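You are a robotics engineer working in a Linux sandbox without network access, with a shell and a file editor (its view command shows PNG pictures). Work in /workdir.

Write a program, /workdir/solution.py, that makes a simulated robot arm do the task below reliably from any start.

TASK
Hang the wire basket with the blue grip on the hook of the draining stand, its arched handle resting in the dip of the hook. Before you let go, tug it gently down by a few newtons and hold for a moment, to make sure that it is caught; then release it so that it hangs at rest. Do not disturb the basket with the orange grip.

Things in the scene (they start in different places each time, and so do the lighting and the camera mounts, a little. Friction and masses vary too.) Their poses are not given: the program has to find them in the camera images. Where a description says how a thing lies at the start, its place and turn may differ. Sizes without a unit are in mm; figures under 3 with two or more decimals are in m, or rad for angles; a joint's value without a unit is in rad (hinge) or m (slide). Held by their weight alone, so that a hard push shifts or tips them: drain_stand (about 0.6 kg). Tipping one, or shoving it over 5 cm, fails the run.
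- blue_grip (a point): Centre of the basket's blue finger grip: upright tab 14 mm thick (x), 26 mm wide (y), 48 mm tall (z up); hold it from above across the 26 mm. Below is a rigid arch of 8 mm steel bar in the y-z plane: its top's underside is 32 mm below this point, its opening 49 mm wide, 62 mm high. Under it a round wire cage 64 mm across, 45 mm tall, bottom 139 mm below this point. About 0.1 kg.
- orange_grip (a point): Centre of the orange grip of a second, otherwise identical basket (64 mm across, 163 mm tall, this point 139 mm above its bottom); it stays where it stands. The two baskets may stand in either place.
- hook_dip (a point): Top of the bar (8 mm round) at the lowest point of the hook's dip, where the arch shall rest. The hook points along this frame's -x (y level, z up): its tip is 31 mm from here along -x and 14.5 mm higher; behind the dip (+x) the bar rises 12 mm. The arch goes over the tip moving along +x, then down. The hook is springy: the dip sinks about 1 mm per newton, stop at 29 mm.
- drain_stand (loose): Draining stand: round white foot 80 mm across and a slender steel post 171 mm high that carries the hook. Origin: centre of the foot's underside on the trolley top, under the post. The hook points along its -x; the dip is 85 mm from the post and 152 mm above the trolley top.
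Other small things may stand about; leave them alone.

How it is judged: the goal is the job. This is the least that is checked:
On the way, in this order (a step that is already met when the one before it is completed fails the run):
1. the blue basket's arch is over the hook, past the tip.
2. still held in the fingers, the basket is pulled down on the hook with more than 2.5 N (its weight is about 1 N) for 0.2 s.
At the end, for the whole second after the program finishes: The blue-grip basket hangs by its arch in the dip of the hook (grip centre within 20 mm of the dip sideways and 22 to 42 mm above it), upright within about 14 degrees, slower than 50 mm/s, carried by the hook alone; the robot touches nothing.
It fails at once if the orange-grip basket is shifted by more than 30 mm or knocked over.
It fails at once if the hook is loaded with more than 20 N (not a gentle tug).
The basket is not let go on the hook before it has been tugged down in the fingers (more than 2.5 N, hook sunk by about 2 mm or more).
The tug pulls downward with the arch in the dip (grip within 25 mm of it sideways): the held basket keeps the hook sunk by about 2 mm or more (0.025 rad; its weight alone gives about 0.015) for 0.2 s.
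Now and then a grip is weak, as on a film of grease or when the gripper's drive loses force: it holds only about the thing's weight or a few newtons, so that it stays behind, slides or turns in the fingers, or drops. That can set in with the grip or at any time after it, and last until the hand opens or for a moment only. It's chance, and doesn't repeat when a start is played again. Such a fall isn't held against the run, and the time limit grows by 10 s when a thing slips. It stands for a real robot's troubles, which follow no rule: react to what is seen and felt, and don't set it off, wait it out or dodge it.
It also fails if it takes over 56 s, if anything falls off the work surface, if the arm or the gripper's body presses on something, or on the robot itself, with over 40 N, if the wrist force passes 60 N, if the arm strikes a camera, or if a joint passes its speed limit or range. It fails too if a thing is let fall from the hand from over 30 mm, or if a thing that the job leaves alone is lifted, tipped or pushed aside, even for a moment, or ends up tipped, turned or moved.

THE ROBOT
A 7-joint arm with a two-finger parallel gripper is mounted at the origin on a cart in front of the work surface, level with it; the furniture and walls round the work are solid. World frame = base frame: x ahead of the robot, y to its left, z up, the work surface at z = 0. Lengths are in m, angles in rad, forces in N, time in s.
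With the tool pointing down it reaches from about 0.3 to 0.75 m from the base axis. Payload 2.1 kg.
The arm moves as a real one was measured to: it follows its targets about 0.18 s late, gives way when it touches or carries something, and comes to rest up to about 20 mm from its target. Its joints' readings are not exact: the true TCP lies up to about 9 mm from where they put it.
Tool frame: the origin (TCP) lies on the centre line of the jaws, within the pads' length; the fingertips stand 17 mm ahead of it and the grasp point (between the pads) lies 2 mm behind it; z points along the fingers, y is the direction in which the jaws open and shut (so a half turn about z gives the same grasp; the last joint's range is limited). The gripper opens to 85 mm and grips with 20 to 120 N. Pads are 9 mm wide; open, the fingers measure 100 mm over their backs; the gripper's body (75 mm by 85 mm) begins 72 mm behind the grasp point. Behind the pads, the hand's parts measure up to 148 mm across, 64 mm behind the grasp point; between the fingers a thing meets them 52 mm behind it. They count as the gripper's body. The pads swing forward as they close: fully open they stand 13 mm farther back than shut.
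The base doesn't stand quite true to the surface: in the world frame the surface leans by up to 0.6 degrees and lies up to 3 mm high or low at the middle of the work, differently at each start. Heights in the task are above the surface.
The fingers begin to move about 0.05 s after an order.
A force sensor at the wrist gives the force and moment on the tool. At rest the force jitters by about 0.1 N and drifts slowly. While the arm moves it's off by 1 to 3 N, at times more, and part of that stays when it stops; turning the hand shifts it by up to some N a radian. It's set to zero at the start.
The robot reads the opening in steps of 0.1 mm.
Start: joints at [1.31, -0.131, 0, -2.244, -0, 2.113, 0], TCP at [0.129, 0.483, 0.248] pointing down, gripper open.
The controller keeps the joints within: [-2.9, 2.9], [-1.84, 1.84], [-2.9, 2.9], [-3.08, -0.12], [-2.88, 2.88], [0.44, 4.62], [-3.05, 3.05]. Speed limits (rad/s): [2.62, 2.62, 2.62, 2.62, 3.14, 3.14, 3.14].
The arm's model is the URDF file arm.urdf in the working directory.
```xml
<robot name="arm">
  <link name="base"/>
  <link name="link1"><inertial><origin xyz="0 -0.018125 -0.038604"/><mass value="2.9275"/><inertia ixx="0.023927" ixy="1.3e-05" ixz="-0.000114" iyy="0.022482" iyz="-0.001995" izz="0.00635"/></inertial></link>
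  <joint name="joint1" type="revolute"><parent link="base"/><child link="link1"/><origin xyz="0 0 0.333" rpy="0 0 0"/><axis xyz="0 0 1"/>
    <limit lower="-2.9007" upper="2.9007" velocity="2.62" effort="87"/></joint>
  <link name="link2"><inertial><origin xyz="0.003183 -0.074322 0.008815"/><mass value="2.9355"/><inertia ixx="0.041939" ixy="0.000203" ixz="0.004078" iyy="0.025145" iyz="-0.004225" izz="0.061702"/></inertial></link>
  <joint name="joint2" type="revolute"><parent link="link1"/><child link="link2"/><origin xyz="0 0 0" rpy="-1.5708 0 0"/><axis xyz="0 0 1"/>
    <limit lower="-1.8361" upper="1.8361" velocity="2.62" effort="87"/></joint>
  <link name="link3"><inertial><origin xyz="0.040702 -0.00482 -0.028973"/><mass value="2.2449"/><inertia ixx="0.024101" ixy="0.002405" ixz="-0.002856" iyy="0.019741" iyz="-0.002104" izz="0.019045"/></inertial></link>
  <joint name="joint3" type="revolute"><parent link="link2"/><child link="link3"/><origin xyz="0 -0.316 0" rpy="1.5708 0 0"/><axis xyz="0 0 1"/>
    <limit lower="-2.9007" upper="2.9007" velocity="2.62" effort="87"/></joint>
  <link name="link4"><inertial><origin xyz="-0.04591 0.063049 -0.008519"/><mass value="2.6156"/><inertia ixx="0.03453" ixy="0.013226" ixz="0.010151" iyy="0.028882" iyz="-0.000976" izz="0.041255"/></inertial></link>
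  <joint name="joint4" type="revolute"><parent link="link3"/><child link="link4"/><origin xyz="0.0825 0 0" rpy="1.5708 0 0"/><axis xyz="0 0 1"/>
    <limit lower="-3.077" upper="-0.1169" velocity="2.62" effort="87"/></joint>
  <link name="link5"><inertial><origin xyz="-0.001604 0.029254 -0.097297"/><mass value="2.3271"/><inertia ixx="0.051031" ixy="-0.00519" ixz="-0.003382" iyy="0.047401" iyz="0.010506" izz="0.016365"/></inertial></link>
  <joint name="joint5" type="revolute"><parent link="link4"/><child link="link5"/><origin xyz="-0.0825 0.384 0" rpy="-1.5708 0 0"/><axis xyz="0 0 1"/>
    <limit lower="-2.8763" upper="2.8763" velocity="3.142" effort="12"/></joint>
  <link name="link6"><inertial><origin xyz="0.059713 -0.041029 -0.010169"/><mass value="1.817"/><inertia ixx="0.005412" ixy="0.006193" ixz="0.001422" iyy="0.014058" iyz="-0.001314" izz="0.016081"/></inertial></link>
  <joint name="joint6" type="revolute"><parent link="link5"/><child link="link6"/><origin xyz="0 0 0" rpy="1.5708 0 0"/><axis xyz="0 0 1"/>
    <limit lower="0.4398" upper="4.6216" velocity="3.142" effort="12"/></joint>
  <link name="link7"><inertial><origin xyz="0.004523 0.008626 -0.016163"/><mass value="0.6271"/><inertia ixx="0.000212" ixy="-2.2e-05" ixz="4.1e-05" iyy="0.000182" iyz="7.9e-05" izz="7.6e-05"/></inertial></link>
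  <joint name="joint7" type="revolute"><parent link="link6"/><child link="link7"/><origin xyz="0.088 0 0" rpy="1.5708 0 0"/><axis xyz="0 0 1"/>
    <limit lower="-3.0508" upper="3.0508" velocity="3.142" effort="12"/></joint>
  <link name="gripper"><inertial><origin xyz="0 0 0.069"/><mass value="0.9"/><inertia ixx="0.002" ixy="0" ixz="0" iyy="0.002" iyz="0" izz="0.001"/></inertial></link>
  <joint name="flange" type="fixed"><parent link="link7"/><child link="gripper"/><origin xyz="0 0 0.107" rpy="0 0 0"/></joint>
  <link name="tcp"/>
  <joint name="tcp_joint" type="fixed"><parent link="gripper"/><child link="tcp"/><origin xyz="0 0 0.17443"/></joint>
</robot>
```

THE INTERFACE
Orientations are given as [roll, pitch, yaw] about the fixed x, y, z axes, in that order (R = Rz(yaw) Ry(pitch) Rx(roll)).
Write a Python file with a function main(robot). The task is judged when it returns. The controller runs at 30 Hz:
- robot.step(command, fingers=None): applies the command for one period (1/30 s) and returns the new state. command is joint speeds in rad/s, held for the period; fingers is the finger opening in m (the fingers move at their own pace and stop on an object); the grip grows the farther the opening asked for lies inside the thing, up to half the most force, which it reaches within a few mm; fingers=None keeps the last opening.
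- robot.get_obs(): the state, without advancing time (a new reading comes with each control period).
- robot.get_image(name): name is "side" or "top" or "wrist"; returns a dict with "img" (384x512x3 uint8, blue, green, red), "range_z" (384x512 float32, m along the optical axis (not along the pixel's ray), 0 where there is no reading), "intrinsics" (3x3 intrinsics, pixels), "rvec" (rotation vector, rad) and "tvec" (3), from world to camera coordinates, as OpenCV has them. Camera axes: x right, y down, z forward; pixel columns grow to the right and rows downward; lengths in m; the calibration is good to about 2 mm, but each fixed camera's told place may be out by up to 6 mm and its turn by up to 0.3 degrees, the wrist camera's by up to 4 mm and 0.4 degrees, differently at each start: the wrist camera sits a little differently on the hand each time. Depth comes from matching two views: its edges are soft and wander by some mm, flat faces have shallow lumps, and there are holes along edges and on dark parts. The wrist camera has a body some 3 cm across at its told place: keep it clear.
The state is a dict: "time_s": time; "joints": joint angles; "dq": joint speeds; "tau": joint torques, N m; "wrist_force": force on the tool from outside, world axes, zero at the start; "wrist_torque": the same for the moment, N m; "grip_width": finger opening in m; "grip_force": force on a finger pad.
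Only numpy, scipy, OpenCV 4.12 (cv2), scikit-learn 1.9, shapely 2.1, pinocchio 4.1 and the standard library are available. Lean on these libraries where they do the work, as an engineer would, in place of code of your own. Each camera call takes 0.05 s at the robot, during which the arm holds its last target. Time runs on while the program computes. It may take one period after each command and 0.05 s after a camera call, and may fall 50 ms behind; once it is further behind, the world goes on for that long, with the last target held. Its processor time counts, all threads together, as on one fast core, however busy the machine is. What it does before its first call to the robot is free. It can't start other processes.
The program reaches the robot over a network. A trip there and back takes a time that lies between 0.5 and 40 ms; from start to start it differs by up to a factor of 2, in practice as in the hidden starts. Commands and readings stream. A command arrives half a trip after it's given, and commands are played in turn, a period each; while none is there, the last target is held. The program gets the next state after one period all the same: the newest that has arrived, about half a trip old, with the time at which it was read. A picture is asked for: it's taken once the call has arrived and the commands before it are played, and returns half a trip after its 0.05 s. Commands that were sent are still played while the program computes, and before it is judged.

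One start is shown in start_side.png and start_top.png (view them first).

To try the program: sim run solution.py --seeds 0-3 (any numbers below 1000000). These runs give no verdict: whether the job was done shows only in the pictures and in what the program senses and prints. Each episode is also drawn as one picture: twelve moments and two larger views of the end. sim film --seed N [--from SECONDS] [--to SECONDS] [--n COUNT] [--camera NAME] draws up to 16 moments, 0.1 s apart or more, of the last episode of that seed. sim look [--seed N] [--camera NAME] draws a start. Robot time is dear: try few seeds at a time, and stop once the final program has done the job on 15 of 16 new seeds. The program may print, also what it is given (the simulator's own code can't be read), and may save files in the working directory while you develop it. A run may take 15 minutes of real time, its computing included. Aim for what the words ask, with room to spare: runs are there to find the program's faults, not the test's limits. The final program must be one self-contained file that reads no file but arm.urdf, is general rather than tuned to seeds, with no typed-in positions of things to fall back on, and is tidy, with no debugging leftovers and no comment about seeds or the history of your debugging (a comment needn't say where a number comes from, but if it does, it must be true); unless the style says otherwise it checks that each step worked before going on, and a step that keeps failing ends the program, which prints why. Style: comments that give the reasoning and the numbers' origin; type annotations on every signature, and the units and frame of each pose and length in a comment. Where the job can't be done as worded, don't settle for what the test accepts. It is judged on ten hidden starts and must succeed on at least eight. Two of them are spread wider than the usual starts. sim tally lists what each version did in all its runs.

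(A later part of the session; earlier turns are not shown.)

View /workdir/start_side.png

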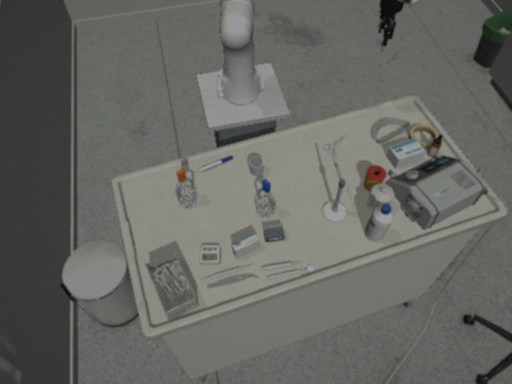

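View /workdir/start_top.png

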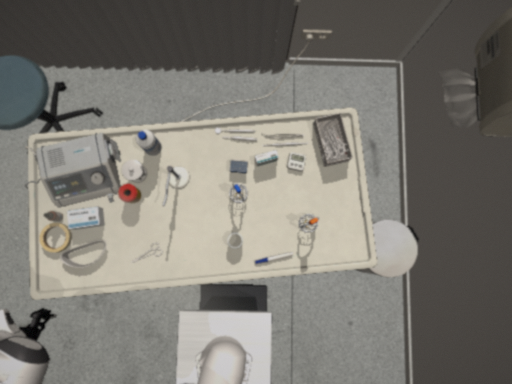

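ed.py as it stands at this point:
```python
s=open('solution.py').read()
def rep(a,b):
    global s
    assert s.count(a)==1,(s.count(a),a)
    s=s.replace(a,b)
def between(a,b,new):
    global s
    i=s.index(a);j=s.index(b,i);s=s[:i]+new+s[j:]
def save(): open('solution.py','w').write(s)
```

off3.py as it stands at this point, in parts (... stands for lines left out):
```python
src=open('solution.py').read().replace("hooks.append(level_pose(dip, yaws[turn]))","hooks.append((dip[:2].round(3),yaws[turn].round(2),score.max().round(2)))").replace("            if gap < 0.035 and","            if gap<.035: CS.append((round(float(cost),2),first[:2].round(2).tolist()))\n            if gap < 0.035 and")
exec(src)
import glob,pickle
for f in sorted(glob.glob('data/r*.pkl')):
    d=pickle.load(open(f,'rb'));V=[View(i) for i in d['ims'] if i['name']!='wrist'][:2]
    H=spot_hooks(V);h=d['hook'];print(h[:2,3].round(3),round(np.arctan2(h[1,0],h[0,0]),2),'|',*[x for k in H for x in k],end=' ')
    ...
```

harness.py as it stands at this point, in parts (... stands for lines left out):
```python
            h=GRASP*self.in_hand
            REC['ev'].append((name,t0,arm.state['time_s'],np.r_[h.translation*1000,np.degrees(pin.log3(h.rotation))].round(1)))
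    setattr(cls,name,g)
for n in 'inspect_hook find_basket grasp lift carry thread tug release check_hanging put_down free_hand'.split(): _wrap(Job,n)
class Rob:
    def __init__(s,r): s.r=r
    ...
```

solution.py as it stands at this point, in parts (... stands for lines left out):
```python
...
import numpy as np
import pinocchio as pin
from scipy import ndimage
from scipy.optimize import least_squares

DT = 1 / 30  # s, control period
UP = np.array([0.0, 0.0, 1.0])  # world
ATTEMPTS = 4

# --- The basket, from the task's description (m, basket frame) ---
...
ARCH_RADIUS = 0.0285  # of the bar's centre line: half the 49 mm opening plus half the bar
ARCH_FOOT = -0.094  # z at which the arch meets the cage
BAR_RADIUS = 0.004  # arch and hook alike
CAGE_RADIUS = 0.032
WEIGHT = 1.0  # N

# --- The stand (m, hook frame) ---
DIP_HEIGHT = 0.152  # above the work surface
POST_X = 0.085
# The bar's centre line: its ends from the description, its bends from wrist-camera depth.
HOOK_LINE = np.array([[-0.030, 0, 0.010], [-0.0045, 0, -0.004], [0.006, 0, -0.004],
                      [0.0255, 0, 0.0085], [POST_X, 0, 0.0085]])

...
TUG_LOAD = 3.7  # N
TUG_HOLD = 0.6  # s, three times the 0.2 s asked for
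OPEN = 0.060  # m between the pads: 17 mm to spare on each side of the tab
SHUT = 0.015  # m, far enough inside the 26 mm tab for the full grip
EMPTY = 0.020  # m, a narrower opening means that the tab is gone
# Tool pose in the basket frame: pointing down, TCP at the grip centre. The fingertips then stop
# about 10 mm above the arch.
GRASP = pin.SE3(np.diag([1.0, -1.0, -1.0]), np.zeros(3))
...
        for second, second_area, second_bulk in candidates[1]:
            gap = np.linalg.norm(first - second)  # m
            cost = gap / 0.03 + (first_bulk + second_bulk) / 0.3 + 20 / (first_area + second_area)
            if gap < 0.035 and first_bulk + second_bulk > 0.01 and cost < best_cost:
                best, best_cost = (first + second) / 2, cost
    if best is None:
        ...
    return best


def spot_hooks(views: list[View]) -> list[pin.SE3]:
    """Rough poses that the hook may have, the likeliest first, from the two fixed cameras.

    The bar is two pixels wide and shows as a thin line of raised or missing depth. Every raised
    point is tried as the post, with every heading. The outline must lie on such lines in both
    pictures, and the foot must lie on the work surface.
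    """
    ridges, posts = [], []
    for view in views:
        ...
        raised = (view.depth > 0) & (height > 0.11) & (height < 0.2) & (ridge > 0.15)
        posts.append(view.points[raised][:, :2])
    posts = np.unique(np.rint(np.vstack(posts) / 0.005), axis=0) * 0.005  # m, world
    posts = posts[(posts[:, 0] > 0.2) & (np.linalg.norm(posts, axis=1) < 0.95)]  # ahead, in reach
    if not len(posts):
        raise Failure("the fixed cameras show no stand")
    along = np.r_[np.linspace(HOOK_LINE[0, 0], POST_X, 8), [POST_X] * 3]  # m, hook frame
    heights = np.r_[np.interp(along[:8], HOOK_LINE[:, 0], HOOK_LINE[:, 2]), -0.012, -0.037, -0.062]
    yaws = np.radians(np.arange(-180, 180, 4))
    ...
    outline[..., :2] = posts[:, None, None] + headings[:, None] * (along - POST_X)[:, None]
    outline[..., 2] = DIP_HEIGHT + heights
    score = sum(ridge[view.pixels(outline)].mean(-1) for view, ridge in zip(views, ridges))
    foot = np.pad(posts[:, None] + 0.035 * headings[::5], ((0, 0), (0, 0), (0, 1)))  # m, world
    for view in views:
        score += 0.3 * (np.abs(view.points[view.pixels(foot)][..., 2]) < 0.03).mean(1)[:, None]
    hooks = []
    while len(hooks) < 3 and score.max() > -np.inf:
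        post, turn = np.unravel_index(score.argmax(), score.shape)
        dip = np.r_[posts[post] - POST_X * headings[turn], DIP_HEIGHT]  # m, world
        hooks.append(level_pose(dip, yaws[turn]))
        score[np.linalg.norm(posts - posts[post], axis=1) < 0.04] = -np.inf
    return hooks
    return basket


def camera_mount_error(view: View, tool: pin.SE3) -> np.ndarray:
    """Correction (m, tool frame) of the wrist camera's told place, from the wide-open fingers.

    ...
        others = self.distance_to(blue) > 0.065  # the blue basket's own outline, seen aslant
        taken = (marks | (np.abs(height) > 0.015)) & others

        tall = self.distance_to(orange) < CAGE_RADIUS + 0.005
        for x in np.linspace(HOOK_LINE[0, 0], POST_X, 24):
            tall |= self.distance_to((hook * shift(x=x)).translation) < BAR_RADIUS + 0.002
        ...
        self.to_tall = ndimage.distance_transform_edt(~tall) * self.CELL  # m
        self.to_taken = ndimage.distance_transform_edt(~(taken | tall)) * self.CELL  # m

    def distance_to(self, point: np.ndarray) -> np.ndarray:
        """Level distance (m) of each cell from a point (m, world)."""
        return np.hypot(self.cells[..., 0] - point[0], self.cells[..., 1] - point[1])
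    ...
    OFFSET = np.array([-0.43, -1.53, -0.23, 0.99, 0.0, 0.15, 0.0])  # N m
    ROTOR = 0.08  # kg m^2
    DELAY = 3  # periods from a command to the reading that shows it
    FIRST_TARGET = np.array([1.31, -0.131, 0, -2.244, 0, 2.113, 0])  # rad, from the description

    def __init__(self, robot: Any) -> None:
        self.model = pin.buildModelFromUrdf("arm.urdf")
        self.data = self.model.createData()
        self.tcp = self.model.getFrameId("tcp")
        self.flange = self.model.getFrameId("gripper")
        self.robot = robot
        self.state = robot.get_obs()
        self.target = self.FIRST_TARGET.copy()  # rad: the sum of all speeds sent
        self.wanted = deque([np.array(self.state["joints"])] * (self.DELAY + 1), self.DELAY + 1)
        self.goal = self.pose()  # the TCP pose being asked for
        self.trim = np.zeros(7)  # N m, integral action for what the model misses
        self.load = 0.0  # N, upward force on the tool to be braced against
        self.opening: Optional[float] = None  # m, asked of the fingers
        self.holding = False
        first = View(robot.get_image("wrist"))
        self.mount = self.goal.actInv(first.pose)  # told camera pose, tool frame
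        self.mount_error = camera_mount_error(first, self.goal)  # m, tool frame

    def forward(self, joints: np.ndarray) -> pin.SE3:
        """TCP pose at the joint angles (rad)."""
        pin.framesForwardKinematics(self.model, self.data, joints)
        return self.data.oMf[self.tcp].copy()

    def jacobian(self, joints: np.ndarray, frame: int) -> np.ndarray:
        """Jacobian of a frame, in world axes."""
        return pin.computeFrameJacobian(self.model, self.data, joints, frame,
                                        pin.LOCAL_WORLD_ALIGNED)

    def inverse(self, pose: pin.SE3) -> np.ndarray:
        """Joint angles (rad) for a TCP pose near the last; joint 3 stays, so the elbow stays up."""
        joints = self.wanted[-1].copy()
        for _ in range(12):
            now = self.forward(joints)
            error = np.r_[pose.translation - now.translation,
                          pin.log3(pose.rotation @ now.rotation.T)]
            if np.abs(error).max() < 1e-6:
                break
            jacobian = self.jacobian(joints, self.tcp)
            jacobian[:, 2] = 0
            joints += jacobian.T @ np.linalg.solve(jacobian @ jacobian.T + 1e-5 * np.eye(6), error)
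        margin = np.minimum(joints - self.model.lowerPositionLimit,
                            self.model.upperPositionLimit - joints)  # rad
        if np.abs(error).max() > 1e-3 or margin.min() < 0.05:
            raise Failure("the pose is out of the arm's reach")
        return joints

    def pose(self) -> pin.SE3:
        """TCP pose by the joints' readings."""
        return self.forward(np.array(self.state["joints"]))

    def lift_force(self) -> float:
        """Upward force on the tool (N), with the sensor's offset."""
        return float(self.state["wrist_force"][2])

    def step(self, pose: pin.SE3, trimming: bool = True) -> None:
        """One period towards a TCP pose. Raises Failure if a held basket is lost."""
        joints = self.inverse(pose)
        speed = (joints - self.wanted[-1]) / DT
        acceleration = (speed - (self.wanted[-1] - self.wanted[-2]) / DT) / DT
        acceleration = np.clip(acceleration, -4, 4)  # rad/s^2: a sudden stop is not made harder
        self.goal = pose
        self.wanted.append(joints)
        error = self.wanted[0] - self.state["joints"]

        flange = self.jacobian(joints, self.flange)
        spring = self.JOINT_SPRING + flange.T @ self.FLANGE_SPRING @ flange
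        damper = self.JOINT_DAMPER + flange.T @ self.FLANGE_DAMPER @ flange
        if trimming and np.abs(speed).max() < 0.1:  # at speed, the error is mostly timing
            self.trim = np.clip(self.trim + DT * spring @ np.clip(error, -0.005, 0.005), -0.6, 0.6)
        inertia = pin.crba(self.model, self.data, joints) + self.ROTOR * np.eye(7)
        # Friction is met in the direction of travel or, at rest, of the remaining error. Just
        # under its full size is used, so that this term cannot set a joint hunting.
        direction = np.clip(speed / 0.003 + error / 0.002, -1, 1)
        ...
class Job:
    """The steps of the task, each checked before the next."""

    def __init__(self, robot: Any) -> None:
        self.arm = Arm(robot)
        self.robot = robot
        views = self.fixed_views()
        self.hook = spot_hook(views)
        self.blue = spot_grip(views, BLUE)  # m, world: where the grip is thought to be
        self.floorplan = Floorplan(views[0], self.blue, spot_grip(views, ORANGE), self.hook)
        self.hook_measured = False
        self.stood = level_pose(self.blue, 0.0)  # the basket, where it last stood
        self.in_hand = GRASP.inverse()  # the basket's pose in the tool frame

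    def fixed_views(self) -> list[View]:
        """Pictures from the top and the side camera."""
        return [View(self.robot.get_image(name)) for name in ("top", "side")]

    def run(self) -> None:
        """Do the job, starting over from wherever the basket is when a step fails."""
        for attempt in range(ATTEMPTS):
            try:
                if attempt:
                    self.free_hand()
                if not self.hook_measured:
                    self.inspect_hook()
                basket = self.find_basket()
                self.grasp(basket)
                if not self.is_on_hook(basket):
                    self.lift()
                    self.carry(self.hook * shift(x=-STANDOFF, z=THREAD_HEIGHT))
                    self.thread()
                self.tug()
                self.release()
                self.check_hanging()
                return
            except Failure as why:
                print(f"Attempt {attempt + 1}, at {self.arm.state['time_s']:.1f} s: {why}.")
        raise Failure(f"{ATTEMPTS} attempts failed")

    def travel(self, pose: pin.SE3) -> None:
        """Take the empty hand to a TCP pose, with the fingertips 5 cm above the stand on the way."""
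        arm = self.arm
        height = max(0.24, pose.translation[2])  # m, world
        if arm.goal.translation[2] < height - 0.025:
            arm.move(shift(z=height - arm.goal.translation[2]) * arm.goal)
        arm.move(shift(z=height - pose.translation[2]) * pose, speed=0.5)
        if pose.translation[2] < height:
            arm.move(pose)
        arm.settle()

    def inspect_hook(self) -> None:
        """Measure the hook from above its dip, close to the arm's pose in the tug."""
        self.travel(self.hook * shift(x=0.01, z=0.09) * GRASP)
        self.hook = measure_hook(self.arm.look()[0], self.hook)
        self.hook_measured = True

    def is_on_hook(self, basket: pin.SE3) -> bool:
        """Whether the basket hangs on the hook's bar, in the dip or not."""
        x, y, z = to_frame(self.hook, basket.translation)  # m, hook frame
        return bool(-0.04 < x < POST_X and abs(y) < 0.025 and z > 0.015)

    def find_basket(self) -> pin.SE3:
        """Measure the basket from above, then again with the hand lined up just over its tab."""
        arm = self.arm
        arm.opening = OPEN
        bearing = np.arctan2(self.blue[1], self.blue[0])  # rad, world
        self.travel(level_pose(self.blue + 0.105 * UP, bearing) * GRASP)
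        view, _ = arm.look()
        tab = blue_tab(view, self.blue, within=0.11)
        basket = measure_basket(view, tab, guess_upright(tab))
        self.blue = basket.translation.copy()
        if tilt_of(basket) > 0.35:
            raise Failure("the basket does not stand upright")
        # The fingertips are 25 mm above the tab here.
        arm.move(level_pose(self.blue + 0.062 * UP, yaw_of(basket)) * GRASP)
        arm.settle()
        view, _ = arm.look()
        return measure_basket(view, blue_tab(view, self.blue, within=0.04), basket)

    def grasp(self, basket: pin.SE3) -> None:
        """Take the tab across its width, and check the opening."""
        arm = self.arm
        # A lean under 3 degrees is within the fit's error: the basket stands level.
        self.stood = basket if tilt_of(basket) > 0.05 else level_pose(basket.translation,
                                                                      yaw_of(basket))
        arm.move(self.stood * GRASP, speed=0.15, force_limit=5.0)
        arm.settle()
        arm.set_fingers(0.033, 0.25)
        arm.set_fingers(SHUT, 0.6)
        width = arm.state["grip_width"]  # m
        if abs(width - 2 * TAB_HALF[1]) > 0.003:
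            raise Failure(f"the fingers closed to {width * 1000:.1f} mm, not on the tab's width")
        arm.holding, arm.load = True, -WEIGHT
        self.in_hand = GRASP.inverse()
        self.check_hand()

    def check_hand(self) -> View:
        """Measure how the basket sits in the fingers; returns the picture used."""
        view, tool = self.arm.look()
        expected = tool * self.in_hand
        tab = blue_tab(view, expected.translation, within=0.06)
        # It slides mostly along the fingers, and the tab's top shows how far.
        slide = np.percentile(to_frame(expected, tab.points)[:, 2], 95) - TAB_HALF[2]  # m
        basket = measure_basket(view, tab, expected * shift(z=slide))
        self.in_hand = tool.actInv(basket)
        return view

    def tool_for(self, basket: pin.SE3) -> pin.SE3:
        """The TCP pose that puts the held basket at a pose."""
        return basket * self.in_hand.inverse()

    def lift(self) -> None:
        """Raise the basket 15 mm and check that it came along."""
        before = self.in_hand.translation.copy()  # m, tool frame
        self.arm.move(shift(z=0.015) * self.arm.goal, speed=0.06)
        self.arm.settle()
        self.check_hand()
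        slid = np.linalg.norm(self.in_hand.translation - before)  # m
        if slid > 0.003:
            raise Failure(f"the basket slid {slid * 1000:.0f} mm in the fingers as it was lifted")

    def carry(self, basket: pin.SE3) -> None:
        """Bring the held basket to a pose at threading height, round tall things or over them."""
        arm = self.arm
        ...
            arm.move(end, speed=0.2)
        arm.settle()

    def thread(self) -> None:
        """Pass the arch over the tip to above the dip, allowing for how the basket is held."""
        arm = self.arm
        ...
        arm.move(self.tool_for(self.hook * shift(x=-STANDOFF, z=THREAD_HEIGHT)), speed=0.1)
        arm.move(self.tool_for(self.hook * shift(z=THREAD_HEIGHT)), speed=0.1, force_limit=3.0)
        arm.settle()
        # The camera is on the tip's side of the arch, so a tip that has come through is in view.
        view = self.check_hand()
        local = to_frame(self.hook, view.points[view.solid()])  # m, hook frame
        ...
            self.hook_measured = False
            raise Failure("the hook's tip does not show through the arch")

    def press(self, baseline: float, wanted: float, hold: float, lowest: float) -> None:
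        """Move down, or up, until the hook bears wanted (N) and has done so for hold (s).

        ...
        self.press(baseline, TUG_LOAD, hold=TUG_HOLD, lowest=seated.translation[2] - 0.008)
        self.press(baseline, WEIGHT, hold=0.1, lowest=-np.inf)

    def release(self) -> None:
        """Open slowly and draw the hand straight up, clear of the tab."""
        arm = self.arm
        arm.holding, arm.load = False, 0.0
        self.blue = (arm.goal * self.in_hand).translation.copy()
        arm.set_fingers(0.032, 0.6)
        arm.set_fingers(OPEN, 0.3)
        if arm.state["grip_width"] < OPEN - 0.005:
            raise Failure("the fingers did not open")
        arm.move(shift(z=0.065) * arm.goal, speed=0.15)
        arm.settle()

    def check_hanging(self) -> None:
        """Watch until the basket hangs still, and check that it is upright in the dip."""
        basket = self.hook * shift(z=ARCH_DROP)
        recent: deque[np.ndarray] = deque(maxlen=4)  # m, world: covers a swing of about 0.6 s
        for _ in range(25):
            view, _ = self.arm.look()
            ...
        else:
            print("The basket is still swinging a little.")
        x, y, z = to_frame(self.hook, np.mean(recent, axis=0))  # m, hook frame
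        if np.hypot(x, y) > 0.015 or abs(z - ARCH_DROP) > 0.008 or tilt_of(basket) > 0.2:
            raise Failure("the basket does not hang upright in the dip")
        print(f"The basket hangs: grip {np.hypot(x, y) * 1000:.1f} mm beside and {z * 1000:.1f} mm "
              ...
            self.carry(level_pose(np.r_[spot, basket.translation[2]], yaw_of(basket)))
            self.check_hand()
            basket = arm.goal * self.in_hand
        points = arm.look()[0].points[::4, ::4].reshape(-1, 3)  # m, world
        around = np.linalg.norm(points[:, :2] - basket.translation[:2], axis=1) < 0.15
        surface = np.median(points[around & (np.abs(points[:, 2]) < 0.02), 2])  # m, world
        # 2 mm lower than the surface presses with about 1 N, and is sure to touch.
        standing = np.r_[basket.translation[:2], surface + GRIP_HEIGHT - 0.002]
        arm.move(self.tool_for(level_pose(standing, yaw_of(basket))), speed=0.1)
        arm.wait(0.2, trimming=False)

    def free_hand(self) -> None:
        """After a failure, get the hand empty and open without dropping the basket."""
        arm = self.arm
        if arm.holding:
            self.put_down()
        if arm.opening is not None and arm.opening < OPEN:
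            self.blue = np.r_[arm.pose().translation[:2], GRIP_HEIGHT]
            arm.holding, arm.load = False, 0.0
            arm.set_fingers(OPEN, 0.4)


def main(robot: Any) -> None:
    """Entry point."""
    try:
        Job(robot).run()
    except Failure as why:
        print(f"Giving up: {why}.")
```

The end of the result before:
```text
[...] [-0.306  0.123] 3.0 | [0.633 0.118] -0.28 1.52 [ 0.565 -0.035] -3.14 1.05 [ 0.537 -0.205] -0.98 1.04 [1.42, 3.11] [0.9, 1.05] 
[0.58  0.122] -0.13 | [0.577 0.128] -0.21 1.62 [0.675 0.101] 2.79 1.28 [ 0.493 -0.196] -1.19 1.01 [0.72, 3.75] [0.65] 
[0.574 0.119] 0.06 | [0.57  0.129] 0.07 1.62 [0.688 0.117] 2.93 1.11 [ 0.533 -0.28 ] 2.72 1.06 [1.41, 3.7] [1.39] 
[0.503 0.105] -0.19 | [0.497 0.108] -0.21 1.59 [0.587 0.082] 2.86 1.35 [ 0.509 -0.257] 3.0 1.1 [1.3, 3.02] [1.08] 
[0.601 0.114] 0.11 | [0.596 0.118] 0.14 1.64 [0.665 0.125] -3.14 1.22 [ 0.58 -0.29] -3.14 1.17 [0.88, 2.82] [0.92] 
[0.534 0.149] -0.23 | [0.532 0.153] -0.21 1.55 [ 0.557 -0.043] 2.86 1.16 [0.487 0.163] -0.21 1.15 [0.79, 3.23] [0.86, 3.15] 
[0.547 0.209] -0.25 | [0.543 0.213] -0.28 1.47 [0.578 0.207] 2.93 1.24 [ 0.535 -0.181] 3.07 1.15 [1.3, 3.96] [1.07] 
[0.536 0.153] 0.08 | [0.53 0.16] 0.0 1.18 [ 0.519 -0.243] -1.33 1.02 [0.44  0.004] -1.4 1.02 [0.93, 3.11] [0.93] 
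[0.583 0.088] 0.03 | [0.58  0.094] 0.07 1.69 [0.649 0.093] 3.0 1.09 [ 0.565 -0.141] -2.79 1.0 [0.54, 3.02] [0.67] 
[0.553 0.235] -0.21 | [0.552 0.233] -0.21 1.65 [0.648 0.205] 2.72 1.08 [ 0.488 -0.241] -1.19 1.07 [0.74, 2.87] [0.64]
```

```bash
cd /workdir; python3 - <<'E'
from ed import *
rep("ATTEMPTS = 4","ATTEMPTS = 5")
rep('''SHUT = 0.015  # m, far enough inside the 26 mm tab for the full grip
EMPTY = 0.020  # m, a narrower opening means that the tab is gone
''','''SHUT = 0.003  # m, far enough inside the tab for the full grip, either way round
EMPTY = 0.010  # m, a narrower opening means that the tab is gone
FIRM = 20.0  # N on a pad, the least that the gripper gives when sound
TRAVEL_HEIGHT = 0.24  # m, TCP in the world: the fingertips pass 5 cm over the stand
TURN_HEIGHT = 0.36  # m, TCP in the world: a held basket passes over the stand, however turned
''')
rep("CAGE_RADIUS = 0.032\n","CAGE_RADIUS = 0.032\nCAGE_DROP = 0.1165  # grip centre above the middle of the cage\n")
rep("POST_X = 0.085\n","POST_X = 0.085\nPOST_HEIGHT = 0.171\n")
# ---- stand search
rep("def spot_hooks(views: list[View]) ->","def spot_hooks(views: list[View], grips: list[np.ndarray]) ->")
rep("pictures, and the foot must lie on the work surface.\n","pictures, and the white foot must lie on the work surface below. The baskets' arches look much\n    the same, so posts near the grips (m, world) are left out.\n")
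rep("  # ahead, in reach\n","  # ahead, in reach\n    for grip in grips:\n        posts = posts[np.linalg.norm(posts - grip[:2], axis=1) > 0.06]\n")
between("    foot = np.pad(","    hooks = []",'''    # Rings (m, world) just inside and just outside the foot's 40 mm radius.
    foot, around = (np.pad(posts[:, None] + radius * headings[::3], ((0, 0), (0, 0), (0, 1)))
                    for radius in (0.03, 0.052))
    for view in views:
        low = np.mean(np.abs(view.points[view.pixels(foot)][..., 2]) < 0.03, axis=1)
        inside, outside = (np.median(view.hsv[view.pixels(ring)][..., 2], axis=1) + 1
                           for ring in (foot, around))
        score += (0.3 * low + 2 * np.clip(inside / outside - 1, 0, 0.15))[:, None]
''')
# ---- recognition
rep("def camera_mount_error(",'''def surface_height(view: View) -> float:
    """Height (m, world) of the work surface as a wrist picture has it."""
    heights = view.points[::4, ::4, 2]
    heights = heights[np.abs(heights) < 0.02]
    return float(np.median(heights)) if len(heights) else 0.0


def arch_support(view: View, basket: pin.SE3) -> float:
    """Share of the arch that is seen where a pose has it, less the share that is seen through."""
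    side = np.r_[np.full(5, ARCH_RADIUS), ARCH_RADIUS * np.cos([0.3, 0.6, 0.9])]  # m, basket frame
    centre = BAR_RADIUS - ARCH_DROP - ARCH_RADIUS  # m, basket frame: z of the half ring's centre
    z = np.r_[np.linspace(ARCH_FOOT, centre, 5), centre + ARCH_RADIUS * np.sin([0.3, 0.6, 0.9])]
    bar = np.c_[np.zeros(16), np.r_[side, -side], np.r_[z, z]] @ basket.rotation.T
    bar += basket.translation
    depth = view.depth[view.pixels(bar)]
    beyond = (depth - to_frame(view.pose, bar)[:, 2] + BAR_RADIUS)[depth > 0]  # m
    return float(np.sum(np.abs(beyond) < 0.01) - np.sum(beyond > 0.02)) / len(bar)


def guess_fallen(view: View, tab: Tab) -> pin.SE3:
    """First guess at a fallen basket's pose: the heading and roll that best show an arch."""
    centre = np.median(tab.points, axis=0) - TAB_HALF[0] * UP  # m, world
    # The cage lies on the surface, so the tab's height gives the slope of the basket's axis.
    rise = centre[2] - surface_height(view) - CAGE_RADIUS  # m
    pitch = np.arccos(np.clip(rise / CAGE_DROP, -1, 1))
    guesses = [level_pose(centre, heading) * pin.SE3(pin.exp3(np.array([0, pitch, 0]))
                                                     @ pin.exp3(roll * UP), np.zeros(3))
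               for heading in np.radians(np.arange(0, 360, 6))
               for roll in np.radians(np.arange(0, 180, 22.5))]
    return max(guesses, key=lambda guess: arch_support(view, guess))


def recognise_basket(view: View, near: np.ndarray) -> Optional[pin.SE3]:
    """The blue basket's pose in a wrist picture, whether it stands, hangs or lies, or None.

    Blue patches are tried in order of their distance from near (m, world).
    """
    tabs = [(np.median(tab.points, axis=0), tab) for tab in blue_tabs(view)]
    for centre, tab in sorted(tabs, key=lambda pair: np.linalg.norm(pair[0] - near)):
        guess = guess_upright(tab) if centre[2] > GRIP_HEIGHT - 0.01 else guess_fallen(view, tab)
        try:
            basket = measure_basket(view, tab, guess)
        except Failure:
            continue
        if arch_support(view, basket) > 0.15:
            return basket
    return None


def camera_mount_error(''')
# ---- floor plan with heights
between("        tall = self.distance_to(orange)","    def distance_to",'''        # Height (m) of what stands in each cell. From so far off, depth makes thin-walled things
        # too low (the 60 mm glass seems 25 mm), so whatever is raised counts as at least 65 mm.
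        self.heights = np.zeros(self.SHAPE)
        raised = (height > 0.015) & known & others
        np.maximum.at(self.heights, self.index(seen[raised][:, :2]), height[raised])
        tall = self.heights > 0.05
        self.heights[(self.heights > 0) & (self.heights < 0.065)] = 0.065
        described = self.distance_to(orange) < CAGE_RADIUS + 0.005
        for x in np.linspace(HOOK_LINE[0, 0], POST_X, 24):
            described |= self.distance_to((hook * shift(x=x)).translation) < BAR_RADIUS + 0.002
        self.heights[described] = POST_HEIGHT
        tall |= described
        self.to_tall = ndimage.distance_transform_edt(~tall) * self.CELL  # m
        self.to_taken = ndimage.distance_transform_edt(~(taken | tall)) * self.CELL  # m

    def clearance(self, balls: np.ndarray) -> float:
        """Least gap (m) between the things and balls given as rows of x, y, z, radius (m, world)."""
        standing = self.heights > 0
        aside = cdist(balls[:, :2], self.cells[standing])
        above = np.maximum(balls[:, 2:3] - self.heights[standing], 0)
        return float((np.hypot(aside, above) - balls[:, 3:]).min())

''')
rep("from scipy.optimize import least_squares\n","from scipy.optimize import least_squares\nfrom scipy.spatial.distance import cdist\n")
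# ---- arm
rep("  # rad, from the description\n","""  # rad, from the description
    # Balls round the fingers, knuckles, gripper body, camera and wrist: x, y, z, radius (m, tool).
    BALLS = np.array([[0, 0.035, -0.015, 0.012], [0, -0.035, -0.015, 0.012],
                      [0, 0.052, -0.066, 0.024], [0, -0.052, -0.066, 0.024],
                      [0, 0, -0.11, 0.05], [0, 0, -0.17, 0.055], [-0.08, 0.016, -0.155, 0.03],
                      [0, 0, -0.23, 0.075], [0, 0, -0.29, 0.075]])
""")
between("    def inverse(","    def pose(",'''    def inverse(self, pose: pin.SE3, near: np.ndarray) -> Optional[np.ndarray]:
        """Joint angles (rad) close to near (rad) for a TCP pose, or None if it is out of reach.

        Joint 3 stays as it is, which keeps the elbow up.
        """
        joints = near.copy()
        for _ in range(25):
            now = self.forward(joints)
            error = np.r_[pose.translation - now.translation,
                          pin.log3(pose.rotation @ now.rotation.T)]
            if np.abs(error).max() < 1e-6:
                break
            jacobian = self.jacobian(joints, self.tcp)
            jacobian[:, 2] = 0
            change = jacobian.T @ np.linalg.solve(jacobian @ jacobian.T + 1e-5 * np.eye(6), error)
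            joints += change / max(1.0, np.abs(change).max() / 0.5)
        return joints if np.abs(error).max() < 1e-3 and self.margin(joints) > 0.05 else None

    def margin(self, joints: np.ndarray) -> float:
        """Least distance (rad) of the joint angles from their limits."""
        return float(np.minimum(joints - self.model.lowerPositionLimit,
                                self.model.upperPositionLimit - joints).min())

    def posture(self, pose: pin.SE3) -> Optional[np.ndarray]:
        """Comfortable joint angles (rad) for a far-off TCP pose, or None if there are none."""
        bearing = np.arctan2(pose.translation[1], pose.translation[0])
        twist = (bearing - yaw_of(pose) + np.pi) % (2 * np.pi) - np.pi
        joints = self.inverse(pose, np.array([bearing, 0.2, 0, -2.0, 0, 2.2, twist]))
        # At pi, joint 6 lines joints 5 and 7 up, and the hand cannot be steered.
        if joints is None or self.margin(joints) < 0.2 or joints[5] > np.pi - 0.3:
            return None
        return joints

    def balls(self, joints: np.ndarray) -> np.ndarray:
        """The hand and wrist at the joint angles, as rows of x, y, z, radius (m, world)."""
        tool = self.forward(joints)
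        hand = np.c_[self.BALLS[:, :3] @ tool.rotation.T + tool.translation, self.BALLS[:, 3]]
        return np.vstack([hand, np.r_[self.data.oMi[6].translation, 0.1]])

''')
rep('''        """One period towards a TCP pose. Raises Failure if a held basket is lost."""
        joints = self.inverse(pose)
''','''        """One period towards a TCP pose."""
        joints = self.inverse(pose, self.wanted[-1])
        if joints is None or np.abs(joints - self.wanted[-1]).max() > 2.0 * DT:
            raise Failure("the arm cannot follow the path")
        self.drive(joints, trimming)

    def drive(self, joints: np.ndarray, trimming: bool = True) -> None:
        """One period towards joint angles (rad). Raises Failure if a held basket is lost."""
''')
rep("        self.goal = pose\n","        self.goal = self.forward(joints)\n")
rep("    def halt(",'''    def swing(self, joints: np.ndarray) -> None:
        """Go straight to joint angles (rad) at up to 1.4 rad/s: for big turns high over the work."""
        start = self.wanted[-1].copy()
        count = int(max(1.875 * np.abs(joints - start).max() / 1.4, 1.2) / DT)
        for k in range(1, count + 1):
            self.drive(start + ease(k / count) * (joints - start))

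    def halt(''')
# ---- job
between("    def __init__(self, robot: Any) -> None:\n        self.arm = Arm","    def is_on_hook",'''    def __init__(self, robot: Any) -> None:
        self.arm = Arm(robot)
        views = [View(robot.get_image(name)) for name in ("top", "side")]
        self.top = views[0]
        self.grips = [spot_grip(views, BLUE), spot_grip(views, ORANGE)]  # m, world, at the start
        self.hook_guesses = deque(spot_hooks(views, self.grips))
        self.hook = self.hook_guesses[0]
        self.hook_measured = False
        self.floorplan = Floorplan(self.top, *self.grips, self.hook)
        self.blue = self.grips[0]  # m, world: where the blue grip is thought to be
        self.stood = level_pose(self.blue, 0.0)  # the basket, where it was last picked up
        self.in_hand = GRASP.inverse()  # the basket's pose in the tool frame
        self.as_gripped = self.in_hand  # the same, just after the fingers closed

    def run(self) -> None:
        """Do the job, starting over from wherever the basket is when a step fails."""
        for attempt in range(ATTEMPTS):
            try:
                if attempt:
                    self.free_hand()
                if not self.hook_measured:
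                    self.inspect_hook()
                basket = self.find_basket()
                if tilt_of(basket) > 0.4 and not self.is_on_hook(basket):
                    self.stand_up(basket)
                    basket = self.find_basket()
                self.grasp(basket)
                if not self.is_on_hook(basket):
                    self.lift()
                    self.carry(self.hook * shift(x=-STANDOFF, z=THREAD_HEIGHT))
                    self.line_up()
                self.thread()
                self.tug()
                self.release()
                self.check_hanging()
                return
            except Failure as why:
                print(f"Attempt {attempt + 1}, at {self.arm.state['time_s']:.1f} s: {why}.")
        raise Failure(f"{ATTEMPTS} attempts failed")

    def rise(self, height: float) -> None:
        """Take the TCP straight up to about height (m, world), unless it is there already."""
        arm = self.arm
        if arm.goal.translation[2] < height - 0.025:
            arm.move(shift(z=height - arm.goal.translation[2]) * arm.goal, speed=0.3)

    def travel(self, pose: pin.SE3) -> None:
        """Take the empty hand over everything to a downward TCP pose above the work."""
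        arm = self.arm
        joints = arm.posture(pose)
        if joints is None:
            raise Failure("the place is out of the arm's reach")
        # Turning the short way from a slanted or much twisted hand could run into a joint limit.
        if tilt_of(arm.goal * GRASP) > 0.3 or abs(joints[6] - arm.wanted[-1][6]) > 2.5:
            self.rise(TURN_HEIGHT - 0.04)
            arm.swing(arm.inverse(shift(z=0.06) * pose, joints))
        self.rise(TRAVEL_HEIGHT)
        arm.move(pose, speed=0.5)
        arm.settle()

    def inspect_hook(self) -> None:
        """Measure the hook from above its dip, close to the arm's pose in the tug."""
        guess = self.hook_guesses[0]
        self.hook_guesses.rotate(-1)  # should this one fail, the next is tried next
        self.travel(guess * shift(x=0.01, z=0.09) * GRASP)
        hook = measure_hook(self.arm.look()[0], guess)
        if np.linalg.norm(hook.translation - self.hook.translation) > 0.025:
            self.floorplan = Floorplan(self.top, *self.grips, hook)
        self.hook, self.hook_guesses, self.hook_measured = hook, deque([hook]), True

''')
between("    def find_basket(","    def check_hand(",'''    def find_basket(self) -> pin.SE3:
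        """The basket's pose, seen from just above where it should be, or else from higher up."""
        arm = self.arm
        arm.opening = OPEN
        bearing = np.arctan2(self.blue[1], self.blue[0])  # rad, world
        above = level_pose(np.r_[self.blue[:2], max(self.blue[2], GRIP_HEIGHT)], bearing)
        # Offsets (m) outward, sideways and up. A basket that falls over ends within about 0.2 m.
        for offset in ((0, 0, 0.105), (0, 0, 0.22), (-0.1, 0, 0.22), (0.1, 0, 0.22)):
            pose = above * shift(*offset) * GRASP
            if arm.posture(pose) is None:
                continue
            self.travel(pose)
            basket = recognise_basket(arm.look()[0], self.blue)
            if basket is not None:
                self.blue = basket.translation.copy()
                if basket.rotation[:2, 0] @ self.blue[:2] < 0:  # half a turn looks the same
                    basket = basket * level_pose(np.zeros(3), np.pi)
                return basket
        raise Failure("the wrist camera cannot find the blue basket")

    def close_on(self, widths: tuple[float, ...]) -> None:
        """Shut the fingers, slowly at the end, and check that they hold one of the widths (m)."""
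        arm = self.arm
        arm.set_fingers(0.033, 0.25)
        arm.set_fingers(SHUT, 0.7)
        width = arm.state["grip_width"]  # m
        if min(abs(width - expected) for expected in widths) > 0.0035:
            raise Failure(f"the fingers closed to {width * 1000:.1f} mm, which is not the tab")
        if arm.state["grip_force"] < FIRM:
            raise Failure("the grip is slack")
        arm.holding, arm.load = True, -WEIGHT

    def grasp(self, basket: pin.SE3) -> None:
        """Line up over the upright basket, measure it again, and take its tab across the width."""
        arm = self.arm
        if tilt_of(basket) > 0.6:
            raise Failure("the basket is too far from upright to be gripped from above")
        if np.linalg.norm((arm.goal.translation - basket.translation)[:2]) > 0.03:
            self.travel(level_pose(basket.translation + 0.105 * UP, yaw_of(basket)) * GRASP)
        # The fingertips are 25 mm above the tab here.
        arm.move(level_pose(basket.translation + 0.062 * UP, yaw_of(basket)) * GRASP)
        arm.settle()
        view, _ = arm.look()
        basket = measure_basket(view, blue_tab(view, basket.translation, within=0.04), basket)
        # A lean under 4 degrees is within the fit's error, and the basket stands level.
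        level = level_pose(basket.translation, yaw_of(basket))
        self.stood = level if tilt_of(basket) < 0.07 else basket
        arm.move(self.stood * GRASP, speed=0.15, force_limit=5.0)
        arm.settle()
        self.close_on((2 * TAB_HALF[1],))
        self.in_hand = GRASP.inverse()
        self.check_hand()
        self.as_gripped = self.in_hand

''')
between("    def lift(","    def carry(",'''    def check_grip(self) -> None:
        """Fail if the grip shows itself weak, so that the basket is set down and taken afresh."""
        self.check_hand()
        change = self.as_gripped.actInv(self.in_hand)
        slid = np.linalg.norm(change.translation)  # m; the fit repeats to within 1 mm
        turned = np.linalg.norm(pin.log3(change.rotation))  # rad
        if slid > 0.004 or turned > 0.12:
            raise Failure(f"the basket slid {slid * 1000:.0f} mm and turned "
                          f"{np.degrees(turned):.0f} degrees in the fingers")
        if self.arm.state["grip_force"] < FIRM:
            raise Failure("the grip has gone slack")

    def lift(self) -> None:
        """Raise the basket 15 mm and check that it came along."""
        self.arm.move(shift(z=0.015) * self.arm.goal, speed=0.06)
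        self.arm.settle()
        self.check_grip()

''')
between("    def thread(","        # The camera is on the tip's side",'''    def line_up(self) -> None:
        """Before the tip, check the grip and put the arch's opening in line with the hook."""
        self.check_grip()
        self.arm.move(self.tool_for(self.hook * shift(x=-STANDOFF, z=THREAD_HEIGHT)), speed=0.1)

    def thread(self) -> None:
        """Bring the arch over the dip, and check that the tip has come through it."""
        arm = self.arm
        arm.move(self.tool_for(self.hook * shift(z=THREAD_HEIGHT)), speed=0.1, force_limit=3.0)
        arm.settle()
''')
between("    def press(","    def release(",'''    def press(self, baseline: float, wanted: float, hold: float, touch: float) -> None:
        """Move down, or up, until the hook bears wanted (N) and has done so for hold (s).

        baseline (N) is the force read with the basket hanging free in the fingers; touch (m,
        world) is the TCP height at which the arch should meet the hook.
        """
        arm = self.arm
        load = arm.lift_force() - baseline  # N, on the hook
        sense = np.sign(wanted - load)
        steady = 0.0  # s
        for _ in range(round(14 / DT)):
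            height = arm.pose().translation[2]  # m, world
            gap = wanted - load  # N
            if touch - height > 0.007 and load < WEIGHT / 2:
                self.hook_measured = False
                raise Failure("the hook did not catch the arch")
            # A tab that slides in a weak grip stops when the fingertips meet the arch. The TCP is
            # then 11 mm below the grip's centre, so the pull can still be made; lower is wrong.
            if height < self.hook.translation[2] + ARCH_DROP - 0.024:
                break
            # With the hook's 1 mm/N, 2 mm/s per N closes the gap in about 0.5 s. The goal stops
            # 0.3 N early, which the lagging arm makes up.
            speed = np.clip(0.002 * gap, -0.008, 0.008) if abs(gap) > 0.3 else 0.0  # m/s, down
            if speed > 0 and touch - height > 0.001 * load + 0.004:  # sliding: do not creep
                speed = min(2.5 * speed, 0.005)
            arm.load = float(np.clip(load, 0, TUG_LOAD)) - WEIGHT
            arm.step(shift(z=-speed * DT) * arm.goal, trimming=False)
            load += 0.4 * (arm.lift_force() - baseline - load)
            steady = steady + DT if sense * (wanted - load) < 0.4 else 0.0
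            if steady >= hold:
                return
        raise Failure(f"the load on the hook would not stay at {wanted} N")

    def tug(self) -> None:
        """Lower the arch into the dip, pull on it, hold, and ease off to the basket's weight."""
        arm = self.arm
        seated = self.hook * shift(z=ARCH_DROP)
        arm.move(shift(z=0.006) * self.tool_for(seated), speed=0.06, force_limit=3.0)
        arm.settle()
        self.check_hand()
        # The sensor's offset changes with brisk moves, so it is read here, just before touching.
        baseline = arm.wait(0.35)
        touch = self.tool_for(seated).translation[2]  # m, world
        if arm.pose().translation[2] - touch < 0.001:
            # It has slid down onto the hook, which already bears some part of its weight.
            baseline -= WEIGHT / 2
        self.press(baseline, TUG_LOAD, TUG_HOLD, touch)
        self.press(baseline, WEIGHT, 0.1, -np.inf)

''')
rep('''        self.blue = (arm.goal * self.in_hand).translation.copy()
''','''        self.blue = (self.hook * shift(z=ARCH_DROP)).translation.copy()
''')
rep("        arm.move(shift(z=0.065) * arm.goal, speed=0.15)\n","        arm.move(shift(z=self.blue[2] + 0.065 - arm.goal.translation[2]) * arm.goal, speed=0.15)\n")
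between("        recent: deque","        if np.hypot(x, y) > 0.015",'''        # The grip and the arch's foot (m, world) in four pictures, which take about 0.5 s.
        recent: deque[np.ndarray] = deque(maxlen=4)
        for _ in range(25):
            view, _ = self.arm.look()
            basket = measure_basket(view, blue_tab(view, basket.translation, within=0.05), basket)
            recent.append(np.r_[basket.translation, (basket * shift(z=ARCH_FOOT)).translation])
            # A swing of +-2 mm at this pendulum's 10 rad/s or so is 20 mm/s.
            if len(recent) == recent.maxlen and np.ptp(recent, axis=0).max() < 0.004:
                break
            self.arm.wait(2 * DT)
        else:
            print("The basket is still swinging.")
        x, y, z = to_frame(self.hook, np.mean(recent, axis=0)[:3])  # m, hook frame
''')
between("        points = arm.look()[0].points[::4","        # 2 mm lower","        surface = surface_height(arm.look()[0])  # m, world\n")
between("    def free_hand(","def main(",'''    def free_hand(self) -> None:
        """After a failure, get the hand empty and open without dropping the basket."""
        arm = self.arm
        if arm.holding:
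            self.put_down()
        if arm.opening is not None and arm.opening < OPEN:
            self.blue = np.r_[arm.pose().translation[:2], GRIP_HEIGHT]
            self.let_go()

    def let_go(self) -> None:
        """Open the fingers and draw them back along their own length, off the tab."""
        arm = self.arm
        arm.holding, arm.load = False, 0.0
        arm.set_fingers(OPEN, 0.4)
        arm.move(arm.goal * shift(z=-0.055), speed=0.2)

    def room_for(self, pose: pin.SE3) -> float:
        """The hand's least gap (m) from other things at a TCP pose and on the way down to it.

        It is -inf if the arm cannot take these poses in comfort.
        """
        backed = pose * shift(z=-0.055)
        high = [shift(z=TURN_HEIGHT - low.translation[2]) * low for low in (pose, backed)]
        postures = [self.arm.posture(each) for each in (pose, backed, *high)]
        if any(joints is None for joints in postures) or np.ptp(postures, axis=0).max() > 1.2:
            return -np.inf
        balls = np.vstack([self.arm.balls(joints) for joints in postures[:2]])
        return min(self.floorplan.clearance(balls), np.min(balls[:, 2] - balls[:, 3]) + 0.02)

    def plan_stand_up(self, lying: pin.SE3) -> tuple[pin.SE3, pin.SE3]:
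        """The grasp (tool pose, basket frame) for a lying basket, and the pose to stand it in.

        The quarter turn is best shared, with the hand slanted 45 degrees both times; other shares,
        either side for the camera and any heading are tried for the most room.
        """
        spots = [self.floorplan.bare_spot(near) for near in (lying.translation, self.grips[0])]
        best, best_room = None, 0.003  # m
        for slant, twist in product(np.radians([45, 65, 85]), (0.0, np.pi)):
            grasp = (pin.SE3(pin.exp3(np.array([0, slant, 0])), np.zeros(3)) * GRASP
                     * level_pose(np.zeros(3), twist))
            picking = self.room_for(lying * grasp)
            for spot, heading in product(spots, np.radians(np.arange(0, 360, 45))):
                if picking <= best_room or best_room >= 0.02:  # no better, or no need for better
                    break
                standing = level_pose(np.r_[spot, GRIP_HEIGHT], heading)
                room = min(picking, self.room_for(standing * grasp))
                if room > best_room:
                    best, best_room = (grasp, standing), room
        if best is None:
            raise Failure("the basket has fallen over where the hand has no room to stand it up")
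        return best

    def stand_up(self, basket: pin.SE3) -> None:
        """Take a fallen basket by its tab, turn it upright in the air and stand it down."""
        arm = self.arm
        surface = surface_height(arm.look()[0])  # m, world
        grasp, standing = self.plan_stand_up(jaws_level(basket, surface))
        backed = jaws_level(basket, surface) * grasp * shift(z=-0.055)
        self.rise(TURN_HEIGHT)
        arm.swing(arm.posture(shift(z=TURN_HEIGHT - backed.translation[2]) * backed))
        arm.move(backed, speed=0.3)
        arm.settle()
        view, _ = arm.look()
        basket = measure_basket(view, blue_tab(view, basket.translation, within=0.04), basket)
        arm.move(jaws_level(basket, surface) * grasp, speed=0.12, force_limit=6.0)
        arm.settle()
        # The round cage rolls until two faces of the tab lie flat on the pads.
        self.close_on((2 * TAB_HALF[1], 2 * TAB_HALF[0]))
        self.in_hand = grasp.inverse()
        self.rise(TURN_HEIGHT)
        # Aiming 3 mm low presses with under 2 N, and is sure to touch.
        down = shift(z=surface - 0.003) * standing * grasp
        arm.swing(arm.posture(shift(z=TURN_HEIGHT - down.translation[2]) * down))
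        arm.wait(0.2)
        arm.move(shift(z=0.03) * down, speed=0.3)
        arm.move(down, speed=0.08)
        arm.wait(0.3, trimming=False)
        self.blue = standing.translation.copy()
        self.let_go()


''')
rep("def ease(",'''def jaws_level(basket: pin.SE3, surface: float) -> pin.SE3:
    """A fallen basket's pose rolled about its axis so that y is level and x points up.

    It is raised if need be to keep the fingertips off the surface (height in m, world).
    """
    axis = basket.rotation[:, 2]
    across = np.cross(axis, UP) / np.linalg.norm(axis[:2])
    place = np.r_[basket.translation[:2], max(basket.translation[2], surface + 0.021)]
    return pin.SE3(np.c_[np.cross(across, axis), across, axis], place)


def ease(''')
save()
E
sed -i "s/for n in 'inspect_hook find_basket/for n in 'stand_up line_up inspect_hook find_basket/" harness.py
cat > off3.py <<'E'
src=open('solution.py').read().replace("hooks.append(level_pose(dip, yaws[turn]))","hooks.append((dip[:2].round(3),yaws[turn].round(2),score.max().round(2)))").replace("            if gap < 0.035 and","            if gap<.035: CS.append((round(float(cost),2),first[:2].round(2).tolist()))\n            if gap < 0.035 and")
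exec(src)
import glob,pickle
for f in sorted(glob.glob('data/r*.pkl')):
    d=pickle.load(open(f,'rb'));V=[View(i) for i in d['ims'] if i['name']!='wrist'][:2];G=[];T=[]
    for c in BLUE,ORANGE:
        CS=[];G.append(spot_grip(V,c));T.append([c for c in sorted(CS)[1:2] if c[0]<2.5])
    H=spot_hooks(V,G);h=d['hook'];print(h[:2,3].round(3),round(np.arctan2(h[1,0],h[0,0]),2),'|',*[x for k in H[:2] for x in k],T,G[1].round(2))
E
python3 off3.py
cat > off4.py <<'E'
from solution import *
import glob,pickle,time
np.set_printoptions(precision=3,suppress=True)
class R:
    def __init__(s,d):s.d=d
    def get_obs(s):return s.d['ims'][0]['obs']
    def get_image(s,n):return [i for i in s.d['ims'] if i['name']==n][0]
for n,f in enumerate(sorted(glob.glob('data/r*.pkl'))):
    d=pickle.load(open(f,'rb'));W=[i for i in d['ims'] if i['tag'] in('find_basket','inspect_hook')]
    for im in ([W[0]]+W[1:2]+W[3:][-1:]):
        v=View(im);t=time.process_time();b=recognise_basket(v,v.pose.translation*[1,1,.3]);t=time.process_time()-t
        print(n,im['tag'],round(t,2),None if b is None else (b.translation,round(tilt_of(b),2),arch_support(v,b),b.rotation[2]))
        if b is not None and tilt_of(b)>.4:
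            j=Job(R(d));t=time.process_time()
            try:
                g,s=j.plan_stand_up(jaws_level(b,0));print('   plan',pin.rpy.matrixToRpy(g.rotation),s.translation,yaw_of(s),j.room_for(jaws_level(b,0)*g),j.room_for(s*g),j.arm.posture(jaws_level(b,0)*g),j.arm.posture(s*g),time.process_time()-t)
            except Failure as e: print(e)
E
OMP_NUM_THREADS=1 python3 off4.py
```

```text
[0.598 0.187] -0.07 | [0.59  0.196] -0.07 1.99 [0.678 0.202] 0.84 0.8 [[], []] [ 0.48 -0.22  0.14]
[0.496 0.055] -0.04 | [0.5  0.06] 0.0 1.92 [0.56  0.059] 3.07 1.49 [[], []] [ 0.55 -0.08  0.14]
[0.589 0.067] 0.23 | [0.592 0.077] 0.21 1.76 [0.653 0.093] -2.93 1.37 [[], []] [ 0.54 -0.1   0.14]
[0.498 0.086] -0.01 | [0.495 0.091] -0.07 1.84 [0.618 0.065] 2.72 0.7 [[], []] [ 0.48 -0.32  0.14]
[0.513 0.174] -0.05 | [0.51  0.175] 0.0 1.6 [0.63  0.156] 2.79 1.12 [[], []] [ 0.56 -0.31  0.14]
[0.623 0.1  ] -0.02 | [0.61  0.106] -0.07 1.52 [0.693 0.092] 2.93 1.16 [[], []] [ 0.51 -0.12  0.14]
[0.537 0.147] -0.29 | [0.532 0.153] -0.21 1.57 [0.585 0.141] 2.79 1.34 [[], []] [ 0.53 -0.1   0.14]
[0.58  0.122] -0.13 | [0.577 0.128] -0.21 1.64 [0.652 0.112] 2.86 1.27 [[], []] [ 0.53 -0.27  0.14]
[-0.306  0.123] 3.0 | [0.633 0.118] -0.28 1.55 [0.777 0.189] 2.02 0.7 [[], [(1.05, [0.59, -0.27])]] [ 0.59 -0.27  0.14]
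[0.58  0.122] -0.13 | [0.577 0.128] -0.21 1.64 [0.652 0.112] 2.86 1.27 [[], []] [ 0.53 -0.27  0.14]
[0.574 0.119] 0.06 | [0.57 0.13] 0.0 1.78 [0.688 0.117] 2.93 1.08 [[], []] [ 0.49 -0.11  0.14]
[0.503 0.105] -0.19 | [0.497 0.108] -0.21 1.59 [0.587 0.082] 2.86 1.31 [[], []] [ 0.54 -0.12  0.14]
[0.601 0.114] 0.11 | [0.596 0.118] 0.14 2.18 [0.665 0.125] -3.14 1.23 [[], []] [ 0.48 -0.11  0.14]
[0.534 0.149] -0.23 | [0.527 0.153] -0.21 1.64 [0.487 0.163] -0.21 1.17 [[], []] [ 0.51 -0.23  0.14]
[0.547 0.209] -0.25 | [0.543 0.213] -0.28 1.46 [0.578 0.207] 2.93 1.26 [[], []] [ 0.52 -0.26  0.14]
[0.536 0.153] 0.08 | [0.53 0.16] 0.0 1.31 [0.653 0.14 ] 2.72 0.94 [[], []] [ 0.54 -0.31  0.14]
[0.583 0.088] 0.03 | [0.58  0.094] 0.07 1.68 [0.649 0.093] 3.0 1.13 [[], []] [ 0.49 -0.17  0.14]
[0.553 0.235] -0.21 | [0.552 0.233] -0.21 1.72 [0.648 0.205] 2.72 1.09 [[], []] [ 0.52 -0.31  0.14]
0 inspect_hook 0.26 None
0 find_basket 0.05 (array([ 0.438, -0.063,  0.144]), 0.06, 0.375, array([0.045, 0.032, 0.998]))
1 inspect_hook 0.31 None
1 find_basket 0.04 (array([ 0.411, -0.356,  0.139]), 0.04, 0.375, array([ 0.039, -0.004,  0.999]))
2 inspect_hook 0.0 None
2 find_basket 0.04 (array([ 0.562, -0.285,  0.146]), 0.04, 0.375, array([ 0.034, -0.028,  0.999]))
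3 inspect_hook 0.13 None
3 find_basket 0.04 (array([ 0.419, -0.241,  0.14 ]), 0.05, 0.4375, array([0.053, 0.005, 0.999]))
3 find_basket 0.26 (array([ 0.328, -0.35 ,  0.033]), 1.58, 0.9375, array([ 0.948,  0.317, -0.004]))
   plan [-3.142  0.785  0.   ] [ 0.37  -0.355  0.139] 3.141592653589793 0.05164452359079405 0.06860660165955625 [-1.123  0.521  0.    -2.056  0.691  1.963 -2.64 ] [-0.938 -0.027  0.    -2.583  1.496  2.533  0.895] 0.040787495999999646
4 inspect_hook 0.14 None
4 find_basket 0.05 (array([ 0.44 , -0.124,  0.14 ]), 0.04, 0.25, array([ 0.031, -0.028,  0.999]))
4 find_basket 0.27 (array([ 0.482, -0.283,  0.033]), 1.64, 0.3125, array([-0.83 ,  0.553, -0.073]))
the basket has fallen over where the hand has no room to stand it up
5 inspect_hook 0.08 None
5 find_basket 0.05 (array([ 0.573, -0.253,  0.145]), 0.04, 0.4375, array([ 0.044, -0.002,  0.999]))
5 find_basket 0.0 None
6 inspect_hook 0.0 None
6 find_basket 0.05 (array([ 0.401, -0.383,  0.15 ]), 0.04, 0.3125, array([0.034, 0.011, 0.999]))
6 find_basket 0.27 None
7 inspect_hook 0.0 None
7 find_basket 0.05 (array([ 0.607, -0.166,  0.145]), 0.06, 0.375, array([ 0.041, -0.037,  0.998]))
8 inspect_hook 0.0 None
8 inspect_hook 0.0 None
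8 inspect_hook 0.0 None
9 inspect_hook 0.0 None
9 find_basket 0.04 (array([ 0.607, -0.166,  0.145]), 0.06, 0.375, array([ 0.041, -0.037,  0.998]))
10 inspect_hook 0.0 None
10 find_basket 0.04 (array([ 0.464, -0.268,  0.142]), 0.04, 0.25, array([ 0.019, -0.032,  0.999]))
11 inspect_hook 0.17 None
11 find_basket 0.05 (array([ 0.434, -0.247,  0.143]), 0.05, 0.25, array([ 0.011, -0.05 ,  0.999]))
12 inspect_hook 0.0 None
12 find_basket 0.05 (array([ 0.517, -0.299,  0.141]), 0.05, 0.25, array([0.022, 0.043, 0.999]))
13 inspect_hook 0.08 (array([ 0.489, -0.027,  0.149]), 0.03, 1.0, array([-0.014, -0.023,  1.   ]))
13 find_basket 0.05 (array([ 0.486, -0.029,  0.148]), 0.04, 0.25, array([-0.001,  0.043,  0.999]))
14 inspect_hook 0.09 None
14 find_basket 0.05 (array([ 0.475, -0.18 ,  0.146]), 0.03, 0.25, array([0.021, 0.022, 1.   ]))
15 inspect_hook 0.0 None
15 find_basket 0.06 (array([ 0.457, -0.076,  0.144]), 0.05, 0.375, array([ 0.036, -0.027,  0.999]))
16 inspect_hook 0.0 None
16 find_basket 0.06 (array([ 0.494, -0.35 ,  0.142]), 0.07, 0.375, array([ 0.065, -0.02 ,  0.998]))
17 inspect_hook 0.0 None
17 find_basket 0.06 (array([ 0.559, -0.228,  0.15 ]), 0.06, 0.3125, array([0.055, 0.02 , 0.998]))
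```

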